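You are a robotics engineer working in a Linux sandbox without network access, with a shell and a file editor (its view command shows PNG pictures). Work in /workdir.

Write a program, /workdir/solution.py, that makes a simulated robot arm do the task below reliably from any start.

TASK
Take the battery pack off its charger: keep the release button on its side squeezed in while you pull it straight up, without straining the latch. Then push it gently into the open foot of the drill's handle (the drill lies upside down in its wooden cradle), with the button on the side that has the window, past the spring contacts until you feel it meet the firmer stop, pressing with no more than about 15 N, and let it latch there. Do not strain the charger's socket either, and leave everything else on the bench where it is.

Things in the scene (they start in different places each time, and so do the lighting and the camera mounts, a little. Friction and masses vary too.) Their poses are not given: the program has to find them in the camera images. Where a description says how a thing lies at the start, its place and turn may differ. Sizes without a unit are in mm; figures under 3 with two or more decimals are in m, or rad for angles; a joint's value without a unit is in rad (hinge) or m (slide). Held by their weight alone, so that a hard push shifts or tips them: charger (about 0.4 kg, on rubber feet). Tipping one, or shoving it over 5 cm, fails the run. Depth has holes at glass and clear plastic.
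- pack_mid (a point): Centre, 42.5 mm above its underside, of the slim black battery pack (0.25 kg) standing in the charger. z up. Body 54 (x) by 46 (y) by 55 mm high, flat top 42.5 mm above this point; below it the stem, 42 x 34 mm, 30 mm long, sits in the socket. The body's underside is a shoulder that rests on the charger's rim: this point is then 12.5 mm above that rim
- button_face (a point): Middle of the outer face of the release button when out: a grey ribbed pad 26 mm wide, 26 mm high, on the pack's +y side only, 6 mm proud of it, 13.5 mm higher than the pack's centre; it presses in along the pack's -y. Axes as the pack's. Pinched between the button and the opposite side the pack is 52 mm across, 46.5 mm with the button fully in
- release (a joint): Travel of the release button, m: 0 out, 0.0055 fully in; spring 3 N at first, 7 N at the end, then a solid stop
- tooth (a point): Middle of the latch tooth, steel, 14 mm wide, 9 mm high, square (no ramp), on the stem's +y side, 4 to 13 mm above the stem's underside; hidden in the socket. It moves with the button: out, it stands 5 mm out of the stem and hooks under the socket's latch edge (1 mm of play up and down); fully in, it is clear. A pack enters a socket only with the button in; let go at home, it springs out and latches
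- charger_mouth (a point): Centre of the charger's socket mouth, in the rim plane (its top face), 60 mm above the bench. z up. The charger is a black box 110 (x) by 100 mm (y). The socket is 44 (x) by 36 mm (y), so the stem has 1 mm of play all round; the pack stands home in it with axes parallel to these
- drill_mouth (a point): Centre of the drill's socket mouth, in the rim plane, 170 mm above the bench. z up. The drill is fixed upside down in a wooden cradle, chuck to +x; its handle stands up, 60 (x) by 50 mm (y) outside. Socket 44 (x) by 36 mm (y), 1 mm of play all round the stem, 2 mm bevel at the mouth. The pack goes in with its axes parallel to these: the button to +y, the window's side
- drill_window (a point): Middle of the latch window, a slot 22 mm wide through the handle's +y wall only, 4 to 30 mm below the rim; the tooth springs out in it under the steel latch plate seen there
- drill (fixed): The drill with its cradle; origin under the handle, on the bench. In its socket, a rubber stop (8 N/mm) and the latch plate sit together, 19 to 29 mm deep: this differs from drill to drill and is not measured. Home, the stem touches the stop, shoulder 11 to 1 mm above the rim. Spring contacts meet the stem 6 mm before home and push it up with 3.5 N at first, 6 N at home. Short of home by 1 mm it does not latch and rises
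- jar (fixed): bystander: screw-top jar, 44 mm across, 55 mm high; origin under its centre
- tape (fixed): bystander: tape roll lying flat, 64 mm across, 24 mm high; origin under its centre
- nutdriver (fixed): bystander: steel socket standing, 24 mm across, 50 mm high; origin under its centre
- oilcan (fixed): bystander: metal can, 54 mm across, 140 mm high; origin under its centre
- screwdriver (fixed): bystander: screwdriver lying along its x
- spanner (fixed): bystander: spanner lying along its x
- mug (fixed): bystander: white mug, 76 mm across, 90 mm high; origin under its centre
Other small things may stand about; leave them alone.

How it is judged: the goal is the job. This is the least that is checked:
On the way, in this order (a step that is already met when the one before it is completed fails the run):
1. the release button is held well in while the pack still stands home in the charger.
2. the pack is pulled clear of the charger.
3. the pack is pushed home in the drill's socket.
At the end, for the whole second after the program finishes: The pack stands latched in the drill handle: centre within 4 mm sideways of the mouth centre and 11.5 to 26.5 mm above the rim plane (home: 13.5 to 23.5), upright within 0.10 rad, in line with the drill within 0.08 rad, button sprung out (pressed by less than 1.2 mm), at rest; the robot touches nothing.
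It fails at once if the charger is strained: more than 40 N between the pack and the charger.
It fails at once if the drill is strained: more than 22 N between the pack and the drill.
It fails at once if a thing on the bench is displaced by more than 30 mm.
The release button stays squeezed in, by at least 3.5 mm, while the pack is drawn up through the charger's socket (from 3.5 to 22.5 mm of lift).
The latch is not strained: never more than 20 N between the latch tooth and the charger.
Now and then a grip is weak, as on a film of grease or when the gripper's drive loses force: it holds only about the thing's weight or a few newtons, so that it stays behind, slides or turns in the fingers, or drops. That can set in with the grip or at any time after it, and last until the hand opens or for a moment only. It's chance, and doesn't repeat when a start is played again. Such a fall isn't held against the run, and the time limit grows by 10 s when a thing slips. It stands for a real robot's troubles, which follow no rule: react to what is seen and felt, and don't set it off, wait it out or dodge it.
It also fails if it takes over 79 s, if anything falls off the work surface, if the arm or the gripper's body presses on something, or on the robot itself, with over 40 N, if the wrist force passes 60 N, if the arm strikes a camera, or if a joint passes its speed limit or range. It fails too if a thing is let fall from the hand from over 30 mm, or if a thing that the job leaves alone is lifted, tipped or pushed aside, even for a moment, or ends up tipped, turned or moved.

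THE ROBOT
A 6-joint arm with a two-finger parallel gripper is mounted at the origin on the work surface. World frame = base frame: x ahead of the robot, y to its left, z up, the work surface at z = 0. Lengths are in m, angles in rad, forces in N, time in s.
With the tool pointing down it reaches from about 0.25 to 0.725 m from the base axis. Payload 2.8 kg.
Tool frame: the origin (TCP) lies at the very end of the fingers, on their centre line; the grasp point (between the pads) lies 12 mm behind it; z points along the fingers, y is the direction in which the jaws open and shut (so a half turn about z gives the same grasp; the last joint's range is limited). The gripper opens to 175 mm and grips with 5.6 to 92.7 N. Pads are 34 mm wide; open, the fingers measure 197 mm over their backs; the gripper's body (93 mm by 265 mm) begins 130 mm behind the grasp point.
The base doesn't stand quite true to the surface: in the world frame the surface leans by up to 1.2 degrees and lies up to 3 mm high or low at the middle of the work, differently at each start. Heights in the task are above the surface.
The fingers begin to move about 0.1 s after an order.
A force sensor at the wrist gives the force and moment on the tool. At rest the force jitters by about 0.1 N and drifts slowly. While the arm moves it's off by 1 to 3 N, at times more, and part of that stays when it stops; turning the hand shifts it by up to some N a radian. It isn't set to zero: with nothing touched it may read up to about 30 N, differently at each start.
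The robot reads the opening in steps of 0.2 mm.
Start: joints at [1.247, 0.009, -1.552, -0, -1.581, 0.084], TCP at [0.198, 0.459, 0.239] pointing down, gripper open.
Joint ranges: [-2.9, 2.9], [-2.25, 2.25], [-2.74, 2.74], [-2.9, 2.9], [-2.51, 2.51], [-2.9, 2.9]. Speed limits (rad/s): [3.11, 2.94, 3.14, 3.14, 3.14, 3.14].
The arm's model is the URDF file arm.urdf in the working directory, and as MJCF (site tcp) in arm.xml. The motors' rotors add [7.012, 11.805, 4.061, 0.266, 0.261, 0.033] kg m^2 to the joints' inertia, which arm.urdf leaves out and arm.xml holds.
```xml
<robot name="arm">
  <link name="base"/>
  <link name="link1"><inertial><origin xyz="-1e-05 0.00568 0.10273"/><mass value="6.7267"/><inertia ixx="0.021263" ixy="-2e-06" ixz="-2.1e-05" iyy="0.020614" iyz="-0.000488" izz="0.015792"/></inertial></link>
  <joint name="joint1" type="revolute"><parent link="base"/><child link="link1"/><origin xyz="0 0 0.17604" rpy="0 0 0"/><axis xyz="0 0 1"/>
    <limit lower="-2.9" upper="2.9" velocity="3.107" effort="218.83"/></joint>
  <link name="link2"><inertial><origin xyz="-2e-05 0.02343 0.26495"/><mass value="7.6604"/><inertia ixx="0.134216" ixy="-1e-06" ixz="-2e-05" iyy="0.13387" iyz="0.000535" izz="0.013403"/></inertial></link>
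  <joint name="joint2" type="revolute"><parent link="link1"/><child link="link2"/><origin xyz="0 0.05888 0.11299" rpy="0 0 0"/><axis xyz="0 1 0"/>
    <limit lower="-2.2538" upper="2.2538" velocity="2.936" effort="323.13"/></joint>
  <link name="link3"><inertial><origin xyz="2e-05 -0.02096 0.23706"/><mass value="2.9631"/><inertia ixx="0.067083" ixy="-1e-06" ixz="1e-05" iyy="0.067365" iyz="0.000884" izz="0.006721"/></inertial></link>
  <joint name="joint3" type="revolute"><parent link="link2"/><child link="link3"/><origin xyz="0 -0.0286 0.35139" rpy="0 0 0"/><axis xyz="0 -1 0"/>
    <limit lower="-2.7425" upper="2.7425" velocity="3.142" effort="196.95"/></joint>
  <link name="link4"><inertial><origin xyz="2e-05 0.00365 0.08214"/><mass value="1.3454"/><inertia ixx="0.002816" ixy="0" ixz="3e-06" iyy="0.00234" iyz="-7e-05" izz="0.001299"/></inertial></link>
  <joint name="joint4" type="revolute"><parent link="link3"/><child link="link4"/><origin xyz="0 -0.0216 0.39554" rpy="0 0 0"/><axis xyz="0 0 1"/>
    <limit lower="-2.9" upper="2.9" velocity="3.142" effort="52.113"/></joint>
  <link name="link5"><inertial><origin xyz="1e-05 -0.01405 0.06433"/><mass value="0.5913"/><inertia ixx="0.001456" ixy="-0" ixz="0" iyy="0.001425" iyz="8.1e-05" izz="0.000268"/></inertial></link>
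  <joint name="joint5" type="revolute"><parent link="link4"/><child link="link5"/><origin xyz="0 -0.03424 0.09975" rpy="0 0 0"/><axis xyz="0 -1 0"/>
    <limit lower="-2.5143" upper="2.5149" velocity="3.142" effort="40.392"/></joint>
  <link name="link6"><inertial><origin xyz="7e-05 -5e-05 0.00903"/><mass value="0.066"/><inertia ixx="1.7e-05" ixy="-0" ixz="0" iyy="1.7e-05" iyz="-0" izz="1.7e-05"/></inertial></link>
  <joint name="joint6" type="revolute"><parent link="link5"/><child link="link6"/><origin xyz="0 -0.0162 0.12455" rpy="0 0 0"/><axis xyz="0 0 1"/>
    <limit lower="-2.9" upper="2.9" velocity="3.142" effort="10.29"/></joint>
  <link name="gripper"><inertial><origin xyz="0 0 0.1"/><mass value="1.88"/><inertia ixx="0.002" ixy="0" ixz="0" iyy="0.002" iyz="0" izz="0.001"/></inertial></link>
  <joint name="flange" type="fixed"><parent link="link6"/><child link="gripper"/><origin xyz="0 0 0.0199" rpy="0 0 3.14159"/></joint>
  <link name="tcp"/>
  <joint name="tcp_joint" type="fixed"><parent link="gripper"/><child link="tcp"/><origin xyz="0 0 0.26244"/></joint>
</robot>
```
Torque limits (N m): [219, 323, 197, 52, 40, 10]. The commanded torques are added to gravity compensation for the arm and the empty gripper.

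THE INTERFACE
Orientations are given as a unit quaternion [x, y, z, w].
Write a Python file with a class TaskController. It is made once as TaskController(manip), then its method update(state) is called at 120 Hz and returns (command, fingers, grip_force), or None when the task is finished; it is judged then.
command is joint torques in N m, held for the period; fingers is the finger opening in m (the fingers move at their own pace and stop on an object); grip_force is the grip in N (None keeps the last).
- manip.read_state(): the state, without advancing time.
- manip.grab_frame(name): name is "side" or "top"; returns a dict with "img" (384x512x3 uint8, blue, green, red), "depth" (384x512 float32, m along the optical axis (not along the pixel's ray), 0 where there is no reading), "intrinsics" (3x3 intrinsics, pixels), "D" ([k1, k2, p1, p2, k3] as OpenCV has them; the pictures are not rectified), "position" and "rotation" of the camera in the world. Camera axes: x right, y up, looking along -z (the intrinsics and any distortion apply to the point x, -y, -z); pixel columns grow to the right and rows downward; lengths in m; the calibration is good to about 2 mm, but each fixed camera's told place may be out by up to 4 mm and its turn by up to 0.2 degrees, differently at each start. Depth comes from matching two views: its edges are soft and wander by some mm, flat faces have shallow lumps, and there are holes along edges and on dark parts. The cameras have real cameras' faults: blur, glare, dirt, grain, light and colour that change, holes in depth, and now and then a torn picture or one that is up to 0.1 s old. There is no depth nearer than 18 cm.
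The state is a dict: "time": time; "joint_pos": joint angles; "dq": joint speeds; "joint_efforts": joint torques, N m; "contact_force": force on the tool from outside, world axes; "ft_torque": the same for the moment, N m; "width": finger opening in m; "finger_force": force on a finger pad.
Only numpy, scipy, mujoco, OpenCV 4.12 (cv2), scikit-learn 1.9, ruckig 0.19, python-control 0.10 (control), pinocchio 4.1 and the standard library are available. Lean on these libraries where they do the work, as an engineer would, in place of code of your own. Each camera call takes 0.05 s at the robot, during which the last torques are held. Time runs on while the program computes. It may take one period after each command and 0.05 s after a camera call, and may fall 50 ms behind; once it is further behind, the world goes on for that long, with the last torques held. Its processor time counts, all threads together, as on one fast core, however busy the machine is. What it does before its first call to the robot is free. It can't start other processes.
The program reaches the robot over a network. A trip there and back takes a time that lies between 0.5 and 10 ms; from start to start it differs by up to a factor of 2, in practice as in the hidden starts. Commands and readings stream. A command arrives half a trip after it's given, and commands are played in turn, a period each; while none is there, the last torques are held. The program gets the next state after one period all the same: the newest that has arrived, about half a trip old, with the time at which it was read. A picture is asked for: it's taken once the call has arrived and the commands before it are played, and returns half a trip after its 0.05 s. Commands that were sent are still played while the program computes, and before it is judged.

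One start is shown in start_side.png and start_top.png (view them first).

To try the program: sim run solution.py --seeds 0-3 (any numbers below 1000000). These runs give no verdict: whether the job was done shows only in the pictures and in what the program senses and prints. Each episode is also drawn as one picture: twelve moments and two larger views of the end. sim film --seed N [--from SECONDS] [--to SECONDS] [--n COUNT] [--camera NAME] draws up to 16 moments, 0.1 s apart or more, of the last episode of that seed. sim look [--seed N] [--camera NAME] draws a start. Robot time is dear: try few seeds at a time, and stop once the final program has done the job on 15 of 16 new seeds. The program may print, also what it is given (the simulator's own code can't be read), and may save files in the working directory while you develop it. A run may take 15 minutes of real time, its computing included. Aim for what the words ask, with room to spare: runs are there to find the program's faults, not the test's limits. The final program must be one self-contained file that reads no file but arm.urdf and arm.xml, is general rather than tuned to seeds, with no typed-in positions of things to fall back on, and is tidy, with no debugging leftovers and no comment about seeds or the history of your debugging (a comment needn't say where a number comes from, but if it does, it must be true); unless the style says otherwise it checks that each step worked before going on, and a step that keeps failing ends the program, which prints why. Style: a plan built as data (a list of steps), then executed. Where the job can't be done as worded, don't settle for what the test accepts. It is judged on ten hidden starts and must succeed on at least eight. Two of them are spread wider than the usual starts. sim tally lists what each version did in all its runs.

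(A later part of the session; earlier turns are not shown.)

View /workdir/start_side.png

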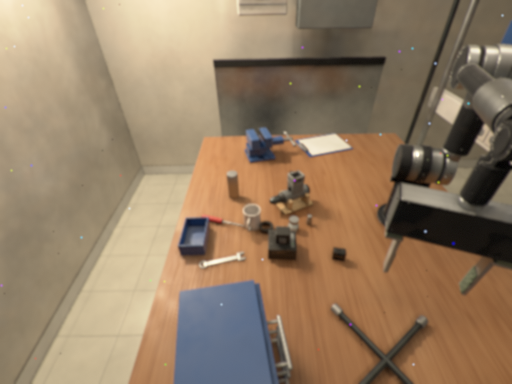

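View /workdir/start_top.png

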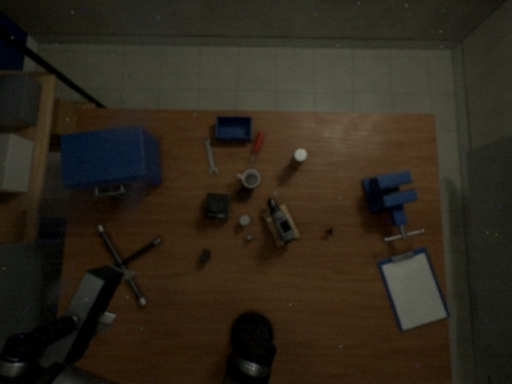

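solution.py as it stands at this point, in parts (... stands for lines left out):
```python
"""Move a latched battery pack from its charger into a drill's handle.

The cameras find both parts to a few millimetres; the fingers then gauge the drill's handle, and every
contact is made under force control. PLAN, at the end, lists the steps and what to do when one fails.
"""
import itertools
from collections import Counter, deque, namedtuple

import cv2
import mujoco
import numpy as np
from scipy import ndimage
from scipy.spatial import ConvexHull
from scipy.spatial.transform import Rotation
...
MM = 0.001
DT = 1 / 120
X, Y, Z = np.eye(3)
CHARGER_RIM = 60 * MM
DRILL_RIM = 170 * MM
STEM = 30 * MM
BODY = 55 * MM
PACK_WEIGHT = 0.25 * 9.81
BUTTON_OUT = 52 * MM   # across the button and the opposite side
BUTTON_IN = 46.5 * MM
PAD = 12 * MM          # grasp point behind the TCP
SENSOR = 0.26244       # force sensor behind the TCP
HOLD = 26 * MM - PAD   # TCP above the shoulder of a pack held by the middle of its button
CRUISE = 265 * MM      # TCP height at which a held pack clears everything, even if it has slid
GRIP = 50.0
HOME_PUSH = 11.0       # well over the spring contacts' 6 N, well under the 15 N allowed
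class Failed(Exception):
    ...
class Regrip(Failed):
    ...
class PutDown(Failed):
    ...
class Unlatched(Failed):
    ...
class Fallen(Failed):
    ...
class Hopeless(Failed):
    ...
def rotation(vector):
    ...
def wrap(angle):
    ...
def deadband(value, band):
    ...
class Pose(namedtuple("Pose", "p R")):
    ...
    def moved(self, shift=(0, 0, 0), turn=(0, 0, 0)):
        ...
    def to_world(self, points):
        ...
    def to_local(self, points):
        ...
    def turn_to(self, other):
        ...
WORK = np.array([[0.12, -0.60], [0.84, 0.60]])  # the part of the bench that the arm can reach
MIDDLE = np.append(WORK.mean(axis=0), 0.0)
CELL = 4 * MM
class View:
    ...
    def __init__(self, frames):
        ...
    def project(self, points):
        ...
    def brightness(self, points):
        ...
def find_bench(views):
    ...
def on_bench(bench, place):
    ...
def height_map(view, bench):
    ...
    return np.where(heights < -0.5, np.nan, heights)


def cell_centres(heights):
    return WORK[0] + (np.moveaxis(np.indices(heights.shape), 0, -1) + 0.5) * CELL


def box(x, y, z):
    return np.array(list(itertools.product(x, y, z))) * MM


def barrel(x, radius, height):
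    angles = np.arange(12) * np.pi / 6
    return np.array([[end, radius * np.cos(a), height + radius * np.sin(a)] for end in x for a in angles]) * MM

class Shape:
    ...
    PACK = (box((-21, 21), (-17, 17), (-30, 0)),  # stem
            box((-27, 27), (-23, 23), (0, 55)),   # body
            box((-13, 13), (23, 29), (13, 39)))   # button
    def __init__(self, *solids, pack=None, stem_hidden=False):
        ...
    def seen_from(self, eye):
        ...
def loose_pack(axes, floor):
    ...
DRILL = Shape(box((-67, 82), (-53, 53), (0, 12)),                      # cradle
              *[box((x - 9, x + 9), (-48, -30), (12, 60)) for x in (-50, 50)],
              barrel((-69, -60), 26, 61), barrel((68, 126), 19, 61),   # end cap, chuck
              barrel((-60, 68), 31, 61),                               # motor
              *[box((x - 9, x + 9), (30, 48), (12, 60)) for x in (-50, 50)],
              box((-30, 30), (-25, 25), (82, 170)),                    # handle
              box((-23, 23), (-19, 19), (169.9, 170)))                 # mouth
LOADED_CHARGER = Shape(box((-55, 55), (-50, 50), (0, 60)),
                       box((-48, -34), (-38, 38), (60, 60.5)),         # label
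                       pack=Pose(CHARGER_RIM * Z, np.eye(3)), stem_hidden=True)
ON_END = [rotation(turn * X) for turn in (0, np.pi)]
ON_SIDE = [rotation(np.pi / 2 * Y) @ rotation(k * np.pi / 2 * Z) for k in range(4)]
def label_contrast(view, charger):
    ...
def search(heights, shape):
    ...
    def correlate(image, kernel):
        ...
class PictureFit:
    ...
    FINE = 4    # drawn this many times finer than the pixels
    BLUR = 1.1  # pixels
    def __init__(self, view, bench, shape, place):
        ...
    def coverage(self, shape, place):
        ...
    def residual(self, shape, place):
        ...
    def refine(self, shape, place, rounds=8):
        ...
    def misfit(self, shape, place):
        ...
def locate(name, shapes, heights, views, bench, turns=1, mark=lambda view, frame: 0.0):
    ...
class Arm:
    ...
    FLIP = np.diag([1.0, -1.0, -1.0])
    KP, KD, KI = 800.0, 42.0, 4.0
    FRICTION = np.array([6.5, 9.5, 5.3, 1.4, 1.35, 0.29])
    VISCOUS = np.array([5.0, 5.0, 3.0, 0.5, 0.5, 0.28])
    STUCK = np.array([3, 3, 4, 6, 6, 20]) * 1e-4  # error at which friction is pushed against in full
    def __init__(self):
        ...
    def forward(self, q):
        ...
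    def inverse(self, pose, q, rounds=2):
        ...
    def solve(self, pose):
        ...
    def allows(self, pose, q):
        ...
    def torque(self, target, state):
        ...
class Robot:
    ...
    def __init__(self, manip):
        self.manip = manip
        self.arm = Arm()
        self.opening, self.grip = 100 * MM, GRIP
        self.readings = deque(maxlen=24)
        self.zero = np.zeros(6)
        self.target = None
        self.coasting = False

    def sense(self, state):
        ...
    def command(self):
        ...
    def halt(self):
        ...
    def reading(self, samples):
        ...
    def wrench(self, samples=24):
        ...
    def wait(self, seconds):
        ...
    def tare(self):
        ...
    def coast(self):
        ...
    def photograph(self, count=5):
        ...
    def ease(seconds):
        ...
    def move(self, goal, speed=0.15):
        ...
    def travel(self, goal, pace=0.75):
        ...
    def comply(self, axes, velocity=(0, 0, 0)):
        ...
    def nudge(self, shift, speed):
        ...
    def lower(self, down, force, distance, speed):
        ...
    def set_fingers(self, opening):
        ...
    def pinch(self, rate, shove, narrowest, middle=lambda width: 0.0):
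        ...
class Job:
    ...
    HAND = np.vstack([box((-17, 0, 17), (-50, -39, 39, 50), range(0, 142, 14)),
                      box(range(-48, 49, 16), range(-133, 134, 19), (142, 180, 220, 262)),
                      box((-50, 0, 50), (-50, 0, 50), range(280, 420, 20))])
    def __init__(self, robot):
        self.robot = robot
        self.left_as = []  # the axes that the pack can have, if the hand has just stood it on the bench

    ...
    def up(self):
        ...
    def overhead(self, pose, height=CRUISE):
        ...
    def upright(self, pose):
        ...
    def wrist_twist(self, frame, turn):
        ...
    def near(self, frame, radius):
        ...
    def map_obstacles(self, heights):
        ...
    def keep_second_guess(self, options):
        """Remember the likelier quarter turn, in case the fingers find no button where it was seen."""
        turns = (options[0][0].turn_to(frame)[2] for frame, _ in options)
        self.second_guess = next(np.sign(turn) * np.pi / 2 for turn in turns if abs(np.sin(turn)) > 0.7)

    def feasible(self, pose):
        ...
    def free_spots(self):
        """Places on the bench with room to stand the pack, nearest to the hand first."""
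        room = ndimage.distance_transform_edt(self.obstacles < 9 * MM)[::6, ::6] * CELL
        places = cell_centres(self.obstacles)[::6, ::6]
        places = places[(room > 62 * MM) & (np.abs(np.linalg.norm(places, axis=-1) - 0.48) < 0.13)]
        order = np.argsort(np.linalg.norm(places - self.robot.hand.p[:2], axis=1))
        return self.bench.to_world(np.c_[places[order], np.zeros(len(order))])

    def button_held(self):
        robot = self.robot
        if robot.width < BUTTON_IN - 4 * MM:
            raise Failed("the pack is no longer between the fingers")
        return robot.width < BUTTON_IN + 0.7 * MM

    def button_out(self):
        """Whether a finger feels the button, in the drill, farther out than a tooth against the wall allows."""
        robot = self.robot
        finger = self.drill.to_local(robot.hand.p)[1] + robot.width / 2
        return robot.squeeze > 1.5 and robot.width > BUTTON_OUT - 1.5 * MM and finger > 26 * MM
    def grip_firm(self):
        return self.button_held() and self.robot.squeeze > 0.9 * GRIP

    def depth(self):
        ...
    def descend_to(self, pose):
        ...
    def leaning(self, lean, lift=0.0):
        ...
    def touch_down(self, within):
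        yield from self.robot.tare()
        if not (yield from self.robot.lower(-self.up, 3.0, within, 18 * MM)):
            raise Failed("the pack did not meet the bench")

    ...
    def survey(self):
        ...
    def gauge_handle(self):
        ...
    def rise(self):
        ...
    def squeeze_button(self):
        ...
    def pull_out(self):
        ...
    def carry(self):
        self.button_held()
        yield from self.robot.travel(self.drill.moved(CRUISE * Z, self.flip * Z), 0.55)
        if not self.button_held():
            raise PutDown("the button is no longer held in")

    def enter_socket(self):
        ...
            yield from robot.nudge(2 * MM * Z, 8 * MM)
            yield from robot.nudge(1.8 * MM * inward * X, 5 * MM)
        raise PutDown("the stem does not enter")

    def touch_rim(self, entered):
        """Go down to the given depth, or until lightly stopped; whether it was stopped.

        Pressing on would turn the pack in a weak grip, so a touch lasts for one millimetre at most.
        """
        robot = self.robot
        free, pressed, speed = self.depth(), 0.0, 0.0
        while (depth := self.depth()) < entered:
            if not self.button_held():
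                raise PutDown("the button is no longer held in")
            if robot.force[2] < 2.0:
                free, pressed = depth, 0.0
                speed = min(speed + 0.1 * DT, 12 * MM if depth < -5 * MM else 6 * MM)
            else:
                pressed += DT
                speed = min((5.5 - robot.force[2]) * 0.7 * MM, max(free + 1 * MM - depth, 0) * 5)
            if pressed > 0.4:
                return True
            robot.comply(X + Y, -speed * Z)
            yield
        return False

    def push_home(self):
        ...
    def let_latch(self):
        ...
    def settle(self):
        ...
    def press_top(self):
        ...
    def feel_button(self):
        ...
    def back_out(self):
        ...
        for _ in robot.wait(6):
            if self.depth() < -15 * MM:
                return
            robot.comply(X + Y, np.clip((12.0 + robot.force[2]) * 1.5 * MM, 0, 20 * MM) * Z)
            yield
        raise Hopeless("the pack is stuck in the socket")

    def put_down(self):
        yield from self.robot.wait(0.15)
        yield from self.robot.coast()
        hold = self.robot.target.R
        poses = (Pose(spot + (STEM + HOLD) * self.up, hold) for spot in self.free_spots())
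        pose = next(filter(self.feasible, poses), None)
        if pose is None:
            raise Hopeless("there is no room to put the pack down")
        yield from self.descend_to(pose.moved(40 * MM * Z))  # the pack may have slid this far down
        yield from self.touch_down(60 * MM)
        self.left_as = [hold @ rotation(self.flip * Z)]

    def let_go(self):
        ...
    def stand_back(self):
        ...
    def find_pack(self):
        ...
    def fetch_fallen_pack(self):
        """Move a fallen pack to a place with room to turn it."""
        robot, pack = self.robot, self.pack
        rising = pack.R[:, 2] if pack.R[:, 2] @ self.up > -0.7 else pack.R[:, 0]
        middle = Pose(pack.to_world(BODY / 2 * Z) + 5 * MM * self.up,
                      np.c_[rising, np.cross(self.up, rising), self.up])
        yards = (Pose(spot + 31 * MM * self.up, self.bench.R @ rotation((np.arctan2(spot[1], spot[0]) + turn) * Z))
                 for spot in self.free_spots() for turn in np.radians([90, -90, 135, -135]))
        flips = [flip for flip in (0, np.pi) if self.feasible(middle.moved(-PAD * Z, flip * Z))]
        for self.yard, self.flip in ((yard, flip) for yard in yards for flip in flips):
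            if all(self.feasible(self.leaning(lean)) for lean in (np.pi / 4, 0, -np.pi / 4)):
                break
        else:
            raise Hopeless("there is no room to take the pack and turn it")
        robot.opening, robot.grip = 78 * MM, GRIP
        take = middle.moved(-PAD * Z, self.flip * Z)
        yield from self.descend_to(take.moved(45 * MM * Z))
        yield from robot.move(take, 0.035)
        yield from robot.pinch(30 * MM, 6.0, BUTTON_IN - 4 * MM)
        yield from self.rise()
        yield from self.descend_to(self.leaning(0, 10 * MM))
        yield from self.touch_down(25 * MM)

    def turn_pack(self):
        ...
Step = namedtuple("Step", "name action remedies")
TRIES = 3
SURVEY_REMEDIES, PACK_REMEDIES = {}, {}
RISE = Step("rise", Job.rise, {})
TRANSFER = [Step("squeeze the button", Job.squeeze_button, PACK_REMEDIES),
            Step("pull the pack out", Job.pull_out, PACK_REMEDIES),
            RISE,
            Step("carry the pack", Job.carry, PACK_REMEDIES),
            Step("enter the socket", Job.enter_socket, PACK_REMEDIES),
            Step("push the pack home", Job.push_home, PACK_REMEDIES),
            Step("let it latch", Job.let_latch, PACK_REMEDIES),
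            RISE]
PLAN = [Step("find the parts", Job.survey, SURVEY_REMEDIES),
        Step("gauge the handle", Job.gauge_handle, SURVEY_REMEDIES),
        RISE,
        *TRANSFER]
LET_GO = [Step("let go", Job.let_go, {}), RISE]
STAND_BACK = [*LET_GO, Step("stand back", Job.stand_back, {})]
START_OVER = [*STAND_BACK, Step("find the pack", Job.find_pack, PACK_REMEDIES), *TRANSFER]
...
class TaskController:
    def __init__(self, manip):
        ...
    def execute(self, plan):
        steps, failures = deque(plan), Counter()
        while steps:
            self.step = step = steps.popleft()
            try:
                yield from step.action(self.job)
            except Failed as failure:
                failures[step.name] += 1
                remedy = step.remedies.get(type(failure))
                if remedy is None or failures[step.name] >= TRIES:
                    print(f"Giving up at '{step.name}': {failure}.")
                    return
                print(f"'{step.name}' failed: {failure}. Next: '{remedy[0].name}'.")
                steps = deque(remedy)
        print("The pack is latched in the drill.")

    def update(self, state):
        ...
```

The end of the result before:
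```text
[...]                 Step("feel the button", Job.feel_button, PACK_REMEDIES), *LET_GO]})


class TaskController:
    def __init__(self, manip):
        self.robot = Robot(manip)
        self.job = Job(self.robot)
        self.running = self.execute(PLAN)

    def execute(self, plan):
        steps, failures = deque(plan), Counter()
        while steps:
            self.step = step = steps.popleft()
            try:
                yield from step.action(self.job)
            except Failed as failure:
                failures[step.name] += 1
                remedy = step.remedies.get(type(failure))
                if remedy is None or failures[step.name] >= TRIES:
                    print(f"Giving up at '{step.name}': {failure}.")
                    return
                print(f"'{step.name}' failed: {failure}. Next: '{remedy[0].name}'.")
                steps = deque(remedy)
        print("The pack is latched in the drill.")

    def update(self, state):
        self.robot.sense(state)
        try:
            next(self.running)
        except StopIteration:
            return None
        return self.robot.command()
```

```bash
cd /workdir; python - <<'E'
s=open('solution.py').read()
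def rep(a,b):
    global s
    assert s.count(a)==1,(a,s.count(a))
    s=s.replace(a,b)
rep("self.step = step = steps.popleft()","step = steps.popleft()")
rep('''    def button_held(self):
        robot = self.robot
        if robot.width < BUTTON_IN - 4 * MM:
            raise Failed("the pack is no longer between the fingers")
        return robot.width < BUTTON_IN + 0.7 * MM
''','''    def require_pack(self):
        if self.robot.width < BUTTON_IN - 4 * MM:
            raise Failed("the pack is no longer between the fingers")

    def button_held(self):
        self.require_pack()
        return self.robot.width < BUTTON_IN + 0.7 * MM
''')
rep('''        self.button_held()
        yield from self.robot.travel''','''        self.require_pack()
        yield from self.robot.travel''')
rep('''    def put_down(self):
''','''    def put_down(self):
        """Stand the pack on a free part of the bench, which squares it up for a new grip."""
        self.require_pack()
''')
rep('''        yield from self.robot.tare()
        if not (yield from self.robot.lower(-self.up, 3.0''','''        yield from self.robot.tare()
        self.require_pack()
        if not (yield from self.robot.lower(-self.up, 3.0''')
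rep('''        self.left_as = []  # the axes that the pack can have, if the hand has just stood it on the bench
''','''        self.bench = self.charger = self.drill = self.pack = None  # frames
        self.heights = self.obstacles = None  # height maps: as surveyed, and as it is now with a margin
        self.correction = None    # from where the cameras see a thing to where the fingers find it
        self.flip = 0.0           # the hand's turn about z relative to the pack, 0 or pi
        self.second_guess = None  # the quarter turn to try if there is no button where it was seen
        self.left_as = []         # the axes that the pack can have, if the hand has just stood it on the bench
        self.yard = None          # where a fallen pack is turned; x points to the end that is to rise
''')
rep('''        """Remember the likelier quarter turn, in case the fingers find no button where it was seen."""
''','')
rep('''        for self.yard, self.flip in ((yard, flip) for yard in yards for flip in flips):
''','''        for choice in ((yard, flip) for yard in yards for flip in flips):
            self.yard, self.flip = choice
''')
rep('''        self.target = None
        self.coasting = False
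''','''        self.target = self.rest = None
        self.coasting = False
''')
rep("PLAN, at the end, lists","PLAN, near the end, lists")
rep("so a touch lasts for one millimetre at most","so a touch goes on for about a millimetre at most")
rep("def box(x, y, z):\n",'def box(x, y, z):\n    """Every combination of the coordinates, which are given in mm."""\n')
open('solution.py','w').write(s)
w=open('dev/wrap.txt').read().replace("        r=s.robot\n","        r=s.robot\n        if s.running.gi_frame: s.step=s.running.gi_frame.f_locals['step']\n")
open('dev/wrap.txt','w').write(w)
E
awk 'length>120' solution.py; sed -n 328,700p solution.py; sim run solution.py --seeds 2000-2005
```

```text

# ---------------------------------------------------------------- arm

class Arm:
    """Makes the hand follow a target pose. The hand's frame is the tool's with z pointing back up the fingers."""
    FLIP = np.diag([1.0, -1.0, -1.0])
    KP, KD, KI = 800.0, 42.0, 4.0
    FRICTION = np.array([6.5, 9.5, 5.3, 1.4, 1.35, 0.29])
    VISCOUS = np.array([5.0, 5.0, 3.0, 0.5, 0.5, 0.28])
    STUCK = np.array([3, 3, 4, 6, 6, 20]) * 1e-4  # error at which friction is pushed against in full

    def __init__(self):
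        self.model = mujoco.MjModel.from_xml_path("arm.xml")
        self.model.opt.gravity[:] = 0
        self.data = mujoco.MjData(self.model)
        self.site = self.model.site("tcp").id
        self.q = None
        self.dq, self.ddq, self.integral = np.zeros((3, 6))

    def forward(self, q):
        """The hand's pose and Jacobian."""
        self.data.qpos[:] = q
        mujoco.mj_kinematics(self.model, self.data)
        mujoco.mj_comPos(self.model, self.data)
        jacobian = np.zeros((6, 6))
        mujoco.mj_jacSite(self.model, self.data, jacobian[:3], jacobian[3:], self.site)
        return Pose(self.data.site_xpos[self.site].copy(),
                    self.data.site_xmat[self.site].reshape(3, 3) @ self.FLIP), jacobian

    def inverse(self, pose, q, rounds=2):
        for _ in range(rounds):
            now, jacobian = self.forward(q)
            step = np.linalg.solve(jacobian, np.r_[pose.p - now.p, now.R @ now.turn_to(pose)])
            q = q + step / max(1.0, np.abs(step).max() / 0.4)
        return q

    def solve(self, pose):
        """Joint angles for a distant pose, with the last joint as near its middle as it gets."""
        q = self.inverse(pose, self.q, 20)
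        q[5] = wrap(q[5])
        return q

    def allows(self, pose, q):
        """Whether q reaches the pose, clear of the joint limits and of the straight wrist and elbow."""
        return (np.linalg.norm(self.forward(q)[0].p - pose.p) < MM and min(abs(q[2]), abs(q[4])) > 0.2
                and np.all(np.abs(q) < self.model.jnt_range[:, 1] - [0.1, 0.1, 0.2, 0.1, 0.1, 0.1]))

    def torque(self, target, state):
        q_next = self.inverse(target, self.q)
        error, rate_error = self.q - state["joint_pos"], self.dq - state["dq"]
        dq_next = (q_next - self.q) / DT
        self.ddq += 0.5 * ((dq_next - self.dq) / DT - self.ddq)
        self.q, self.dq = q_next, dq_next

        self.data.qpos[:], self.data.qvel[:] = state["joint_pos"], self.dq
        mujoco.mj_forward(self.model, self.data)
        self.integral = np.clip(self.integral + self.KI * DT * deadband(error, 0.3 * self.STUCK), -0.004, 0.004)
        wanted = self.ddq + self.KP * (error + self.integral) + self.KD * rate_error
        inertial = np.zeros(6)
        mujoco.mj_mulM(self.model, self.data, inertial, wanted)
        friction = self.FRICTION * np.tanh(self.dq / 0.003 + error / self.STUCK) + self.VISCOUS * self.dq
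        return inertial + self.data.qfrc_bias + friction


class Robot:
    """Senses and elementary motions. Motions are generators that yield once per control period."""

    def __init__(self, manip):
        self.manip = manip
        self.arm = Arm()
        self.opening, self.grip = 100 * MM, GRIP
        self.readings = deque(maxlen=24)
        self.zero = np.zeros(6)
        self.target = self.rest = None
        self.coasting = False

    def sense(self, state):
        self.state = state
        self.width, self.squeeze = state["width"], state["finger_force"]
        self.hand = self.arm.forward(state["joint_pos"])[0]
        if self.target is None:
            self.halt()
            self.rest = self.hand
        self.readings.append(np.r_[state["contact_force"], state["ft_torque"]])
        self.force, self.moment = self.wrench(4)

    def command(self):
        return np.zeros(6) if self.coasting else self.arm.torque(self.target, self.state), self.opening, self.grip

    def halt(self):
        self.target = self.hand
        self.arm.q = np.array(self.state["joint_pos"])
        self.arm.dq, self.arm.ddq = np.zeros((2, 6))

    def reading(self, samples):
        return np.mean(list(self.readings)[-samples:], axis=0)

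    def wrench(self, samples=24):
        """Mean force, and moment about the TCP, since the last tare, in the hand's axes."""
        force, moment = (self.reading(samples) - self.zero).reshape(2, 3) @ self.hand.R
        return force, moment + np.cross(SENSOR * Z, force)

    def wait(self, seconds):
        for _ in range(round(seconds / DT)):
            yield

    def tare(self):
        yield from self.wait(0.35)
        self.zero = self.reading(24)
        self.force, self.moment = self.wrench(4)

    def coast(self):
        """Leave the standing arm to its friction: zero torque is safe to hold while the program is busy."""
        self.coasting = True
        yield
        self.coasting = False
        self.halt()

    def photograph(self, count=5):
        """The top and side views."""
        frames = {"top": [], "side": []}
        yield from self.wait(0.15)
        for _ in range(count):
            for name in frames:
                yield from self.coast()
                frames[name].append(self.manip.grab_frame(name))
        return View(frames["top"]), View(frames["side"])

    @staticmethod
    def ease(seconds):
        """Minimum-jerk progress from 0 to 1."""
        u = np.linspace(0, 1, max(round(seconds / DT), 2) + 1)[1:]
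        return u ** 3 * (10 - 15 * u + 6 * u * u)

    def move(self, goal, speed=0.15):
        """Go in a straight line through free space."""
        start, before = self.target, self.reading(4)
        shift, turn = start.to_local(goal.p), start.turn_to(goal)
        distance = np.linalg.norm(shift)
        for u in self.ease(max(distance / speed, 2.4 * distance ** 0.5, np.max(np.abs(turn) / [0.6, 0.6, 1.2]))):
            self.target = start.moved(u * shift, u * turn)
            yield
            if np.linalg.norm((self.reading(4) - before)[:3]) > 18.0:
                self.halt()
                raise Failed("the hand met something on its way")

    def travel(self, goal, pace=0.75):
        """Go far, in joint space, with the hand upright at both ends."""
        start, end = self.arm.q, self.arm.solve(goal)
        if not self.arm.allows(goal, end):
            raise Failed("out of reach")
        sweep = np.max(np.abs(end - start) * [1, 1, 1, 1, 1, 0.65])
        for u in self.ease(max(sweep / pace, 1.3 * sweep ** 0.5, 0.4)):
            self.target = self.arm.forward(start + u * (end - start))[0]
            yield

    def comply(self, axes, velocity=(0, 0, 0)):
        """One period's step at the given velocity, giving way to force along the axes and to moment about z."""
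        give = np.clip(1.2 * MM * deadband(self.force, 0.3), -12 * MM, 12 * MM) * axes
        twist = np.clip(0.08 * deadband(self.moment[2], 0.02), -0.1, 0.1)
        # Giving way bypasses the arm's feedforward, which would make a stiff contact ring.
        given = self.target.moved(give * DT, twist * DT * Z)
        self.arm.q = self.arm.inverse(given, self.arm.q, 1)
        self.target = given.moved(np.multiply(velocity, DT))

    def nudge(self, shift, speed):
        """A short move in the hand's axes that gives way to sideways force."""
        seconds = np.linalg.norm(shift) / speed
        for step in np.diff(self.ease(seconds), prepend=0):
            self.comply(X + Y, shift * step / DT)
            yield

    def lower(self, down, force, distance, speed):
        """Move along a world direction until the given force resists; whether it did within the distance."""
        start, along, pace = self.hand.p, down @ self.hand.R, 0.0
        while (resistance := -self.force @ along) < force:
            if (self.hand.p - start) @ down > distance:
                return False
            pace = min(pace + 0.05 * DT, speed if resistance < 1.5 else 3 * MM)
            self.comply(0, pace * along)
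            yield
        return True

    def set_fingers(self, opening):
        self.opening = opening
        for _ in self.wait(1.2):
            if abs(self.width - opening) < 2 * MM:
                return
            yield
        raise Failed("the fingers are blocked")

    def pinch(self, rate, shove, narrowest, middle=lambda width: 0.0):
        """Close on something, letting it centre and square the hand; closing pauses at a sideways force of shove.

        middle(width) is where along y the middle of a thing that yields is expected to be.
        """
        yield from self.tare()
        offset = middle(self.width)
        for _ in self.wait(10):
            if self.squeeze > 0.7 * self.grip or self.opening < narrowest - 5 * MM:
                break
            self.opening -= rate * DT * np.clip(1.2 - abs(self.force[1]) / shove, 0, 1)
            drift = 15 * (middle(self.width) - offset)
            offset += drift * DT
            self.comply(Y + Z, drift * Y)
            yield
        self.opening = narrowest - 15 * MM
        for _ in self.wait(0.6):
            self.comply(X + Y + Z)
            yield
        if self.width < narrowest:
            raise Failed("there is nothing between the fingers")


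# ---------------------------------------------------------------- the job

class Job:
    """What is known about the scene, and the actions that the plan is made of.

    The pack's frame has its origin in the middle of the shoulder.
    """
    # Points over the open fingers, and over the lower side of the gripper's body and the wrist, in the hand's frame.
    HAND = np.vstack([box((-17, 0, 17), (-50, -39, 39, 50), range(0, 142, 14)),
                      box(range(-48, 49, 16), range(-133, 134, 19), (142, 180, 220, 262)),
                      box((-50, 0, 50), (-50, 0, 50), range(280, 420, 20))])

    def __init__(self, robot):
        self.robot = robot
        self.bench = self.charger = self.drill = self.pack = None  # frames
        self.heights = self.obstacles = None  # height maps: as surveyed, and as it is now with a margin
        self.correction = None    # from where the cameras see a thing to where the fingers find it
        self.flip = 0.0           # the hand's turn about z relative to the pack, 0 or pi
        self.second_guess = None  # the quarter turn to try if there is no button where it was seen
        self.left_as = []         # the axes that the pack can have, if the hand has just stood it on the bench
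        self.yard = None          # where a fallen pack is turned; x points to the end that is to rise

    # ---- helpers

    @property
    def up(self):
        return self.bench.R[:, 2]

    def overhead(self, pose, height=CRUISE):
        """The pose shifted straight up or down to a height above the bench."""
        return Pose(pose.p + (height - self.bench.to_local(pose.p)[2]) * self.up, pose.R)

    def upright(self, pose):
        """The pose at cruising height with its lean about y taken out."""
        side = np.cross(pose.R[:, 1], self.up)
        side /= np.linalg.norm(side)
        return self.overhead(Pose(pose.p, np.c_[side, np.cross(self.up, side), self.up]))

    def wrist_twist(self, frame, turn):
        return abs(self.robot.arm.solve(self.overhead(frame.moved(turn=turn * Z)))[5])

    def near(self, frame, radius):
        """Which cells of a height map lie within the radius of the frame."""
        return np.linalg.norm(cell_centres(self.heights) - self.bench.to_local(frame.p)[:2], axis=-1) < radius

    def map_obstacles(self, heights):
        self.obstacles = cv2.dilate(cv2.blur(np.nan_to_num(heights), (3, 3)), np.ones((7, 7)))

    def keep_second_guess(self, options):
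        turns = (options[0][0].turn_to(frame)[2] for frame, _ in options)
        self.second_guess = next(np.sign(turn) * np.pi / 2 for turn in turns if abs(np.sin(turn)) > 0.7)

    def feasible(self, pose):
        """Whether the arm can come down from above to this pose without touching anything."""
        arm = self.robot.arm
        points = self.bench.to_local(pose.to_world(self.HAND))
        below = ndimage.map_coordinates(self.obstacles, ((points[:, :2] - WORK[0]) / CELL).T, order=0)
        if np.any(points[:, 2] < below):
            return False
        q = arm.solve(self.upright(pose))
        for stage in (self.upright(pose), self.overhead(pose), pose):
            q = arm.inverse(stage, q, 8)
            if not arm.allows(stage, q):
                return False
        return True

    def free_spots(self):
        """Places on the bench with room to stand the pack, nearest to the hand first."""
        room = ndimage.distance_transform_edt(self.obstacles < 9 * MM)[::6, ::6] * CELL
        places = cell_centres(self.obstacles)[::6, ::6]
        places = places[(room > 62 * MM) & (np.abs(np.linalg.norm(places, axis=-1) - 0.48) < 0.13)]
        order = np.argsort(np.linalg.norm(places - self.robot.hand.p[:2], axis=1))
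        return self.bench.to_world(np.c_[places[order], np.zeros(len(order))])

    def require_pack(self):
        if self.robot.width < BUTTON_IN - 4 * MM:
            raise Failed("the pack is no longer between the fingers")

    def button_held(self):
        self.require_pack()
        return self.robot.width < BUTTON_IN + 0.7 * MM

    def button_out(self):
        """Whether a finger feels the button, in the drill, farther out than a tooth against the wall allows."""
        robot = self.robot
        finger = self.drill.to_local(robot.hand.p)[1] + robot.width / 2
        return robot.squeeze > 1.5 and robot.width > BUTTON_OUT - 1.5 * MM and finger > 26 * MM

    def grip_firm(self):
        return self.button_held() and self.robot.squeeze > 0.9 * GRIP

    def depth(self):
        """How far the stem of a pack held as intended is below the drill's rim."""
        return DRILL_RIM + STEM + HOLD - self.drill.to_local(self.robot.hand.p)[2]

    def descend_to(self, pose):
        yield from self.robot.travel(self.upright(pose))
        yield from self.robot.move(self.overhead(pose))
        yield from self.robot.move(pose)

    def leaning(self, lean, lift=0.0):
        """The hand about the grasp point at the turning place, leaning toward the end of the pack that is to rise."""
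        return self.yard.moved(lift * Z, lean * Y).moved(-PAD * Z, self.flip * Z)

    def touch_down(self, within):
        yield from self.robot.tare()
        self.require_pack()
        if not (yield from self.robot.lower(-self.up, 3.0, within, 18 * MM)):
            raise Failed("the pack did not meet the bench")

    # ---- the job itself

    def survey(self):
        views = yield from self.robot.photograph()
        self.bench = find_bench(views)
        self.heights = height_map(views[0], self.bench)
        options = locate("loaded charger", [LOADED_CHARGER], self.heights, views, self.bench, 4, label_contrast)
        self.charger = options[0][0]
        self.keep_second_guess(options)
        elsewhere = np.where(self.near(self.charger, 75 * MM), 0, self.heights)
        self.drill = locate("drill", [DRILL], elsewhere, views, self.bench)[0][0]
        self.map_obstacles(self.heights)

    def gauge_handle(self):
        """Pinch the handle both ways to learn where it is; the cameras' error there holds for the charger too."""
        robot, seen = self.robot, self.drill
        square = min((0, np.pi), key=lambda turn: self.wrist_twist(seen, turn))
        across = min((square + np.pi / 2, square - np.pi / 2), key=lambda turn: self.wrist_twist(seen, turn))
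        robot.opening, robot.grip = 105 * MM, 20.0
        yield from robot.travel(seen.moved((DRILL_RIM + 65 * MM) * Z, across * Z))
        for turn, axis, size in ((across, X, 60 * MM), (square, Y, 50 * MM)):
            level = self.drill.moved((DRILL_RIM - 20 * MM) * Z, turn * Z)
            yield from robot.move(level, 0.12)
            yield from robot.set_fingers(size + 22 * MM)
            yield from robot.pinch(18 * MM, 10.0, size - 4 * MM)
            if abs(robot.width - size) > 2.5 * MM:
                raise Failed(f"the handle measures {robot.width / MM:.1f} mm, not {size / MM:.0f}")
            self.drill = self.drill.moved(self.drill.to_local(robot.hand.p) * axis, level.turn_to(robot.hand) * Z)
            yield from robot.set_fingers(105 * MM)
        self.correction = self.drill.p - seen.p
        self.charger = Pose(self.charger.p + self.correction, self.charger.R)
        self.pack = self.charger.moved(CHARGER_RIM * Z)

    def rise(self):
        robot = self.robot
        yield from robot.move(self.overhead(robot.target), 0.12 if robot.squeeze > 1.0 else 0.2)
        if robot.target.R[:, 2] @ self.up < 0.99:
            yield from robot.move(self.upright(robot.target))

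    def squeeze_button(self):
        robot = self.robot
        # Of the two ways round that the hand can hold the pack, take the one that twists the wrist least.
        self.flip = min((0, np.pi), key=lambda turn: max(self.wrist_twist(part, turn)
                                                         for part in (self.pack, self.drill)))
        hold = self.pack.moved((0, 3 * MM, HOLD), self.flip * Z)
        robot.opening, robot.grip = 78 * MM, GRIP
        yield from robot.travel(self.overhead(hold))
        yield from robot.move(hold)
        # A pack that the first pinch leaves cocked between the pads squares up in a second, centred one.
seed 2000: ran (39.49 s, 0.8 s of it while the program computed)
  peaks (forces smoothed over 0.04 s; joint_speed as a share of its limit): {'wrist_N': 9.26, 'joint_speed': 0.72}
  printed:
    The pack is latched in the drill.
seed 2001: ran (38.95 s, 0.9 s of it while the program computed)
  peaks (forces smoothed over 0.04 s; joint_speed as a share of its limit): {'wrist_N': 8.86, 'joint_speed': 0.72}
  printed:
    The pack is latched in the drill.
seed 2002: ran (52.38 s, 0.83 s of it while the program computed)
  peaks (forces smoothed over 0.04 s; joint_speed as a share of its limit): {'wrist_N': 11.76, 'joint_speed': 0.72}
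  printed:
    'squeeze the button' failed: the button is not squeezed firmly in. Next: 'settle the pack'.
    'squeeze the button' failed: the button is not squeezed firmly in. Next: 'settle the pack'.
    The pack is latched in the drill.
seed 2003: ran (38.86 s, 0.88 s of it while the program computed)
  peaks (forces smoothed over 0.04 s; joint_speed as a share of its limit): {'wrist_N': 8.59, 'joint_speed': 0.71}
  printed:
    The pack is latched in the drill.
seed 2004: ran (37.78 s, 0.86 s of it while the program computed)
  peaks (forces smoothed over 0.04 s; joint_speed as a share of its limit): {'wrist_N': 11.46, 'joint_speed': 0.71}
  printed:
    The pack is latched in the drill.
seed 2005: ran (49.55 s, 0.92 s of it while the program computed)
  peaks (forces smoothed over 0.04 s; joint_speed as a share of its limit): {'wrist_N': 14.73, 'joint_speed': 0.72}
  printed:
    'push the pack home' failed: the fingers slide on the pack. Next: 'let go'.
    The pack is latched in the drill.
seed 2000 drawn, picture: /workdir/pics/film_72_2000.png
seed 2001 drawn, picture: /workdir/pics/film_72_2001.png
seed 2002 drawn, picture: /workdir/pics/film_72_2002.png
seed 2003 drawn, picture: /workdir/pics/film_72_2003.png
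seed 2004 drawn, picture: /workdir/pics/film_72_2004.png
seed 2005 drawn, picture: /workdir/pics/film_72_2005.png
6 run
```

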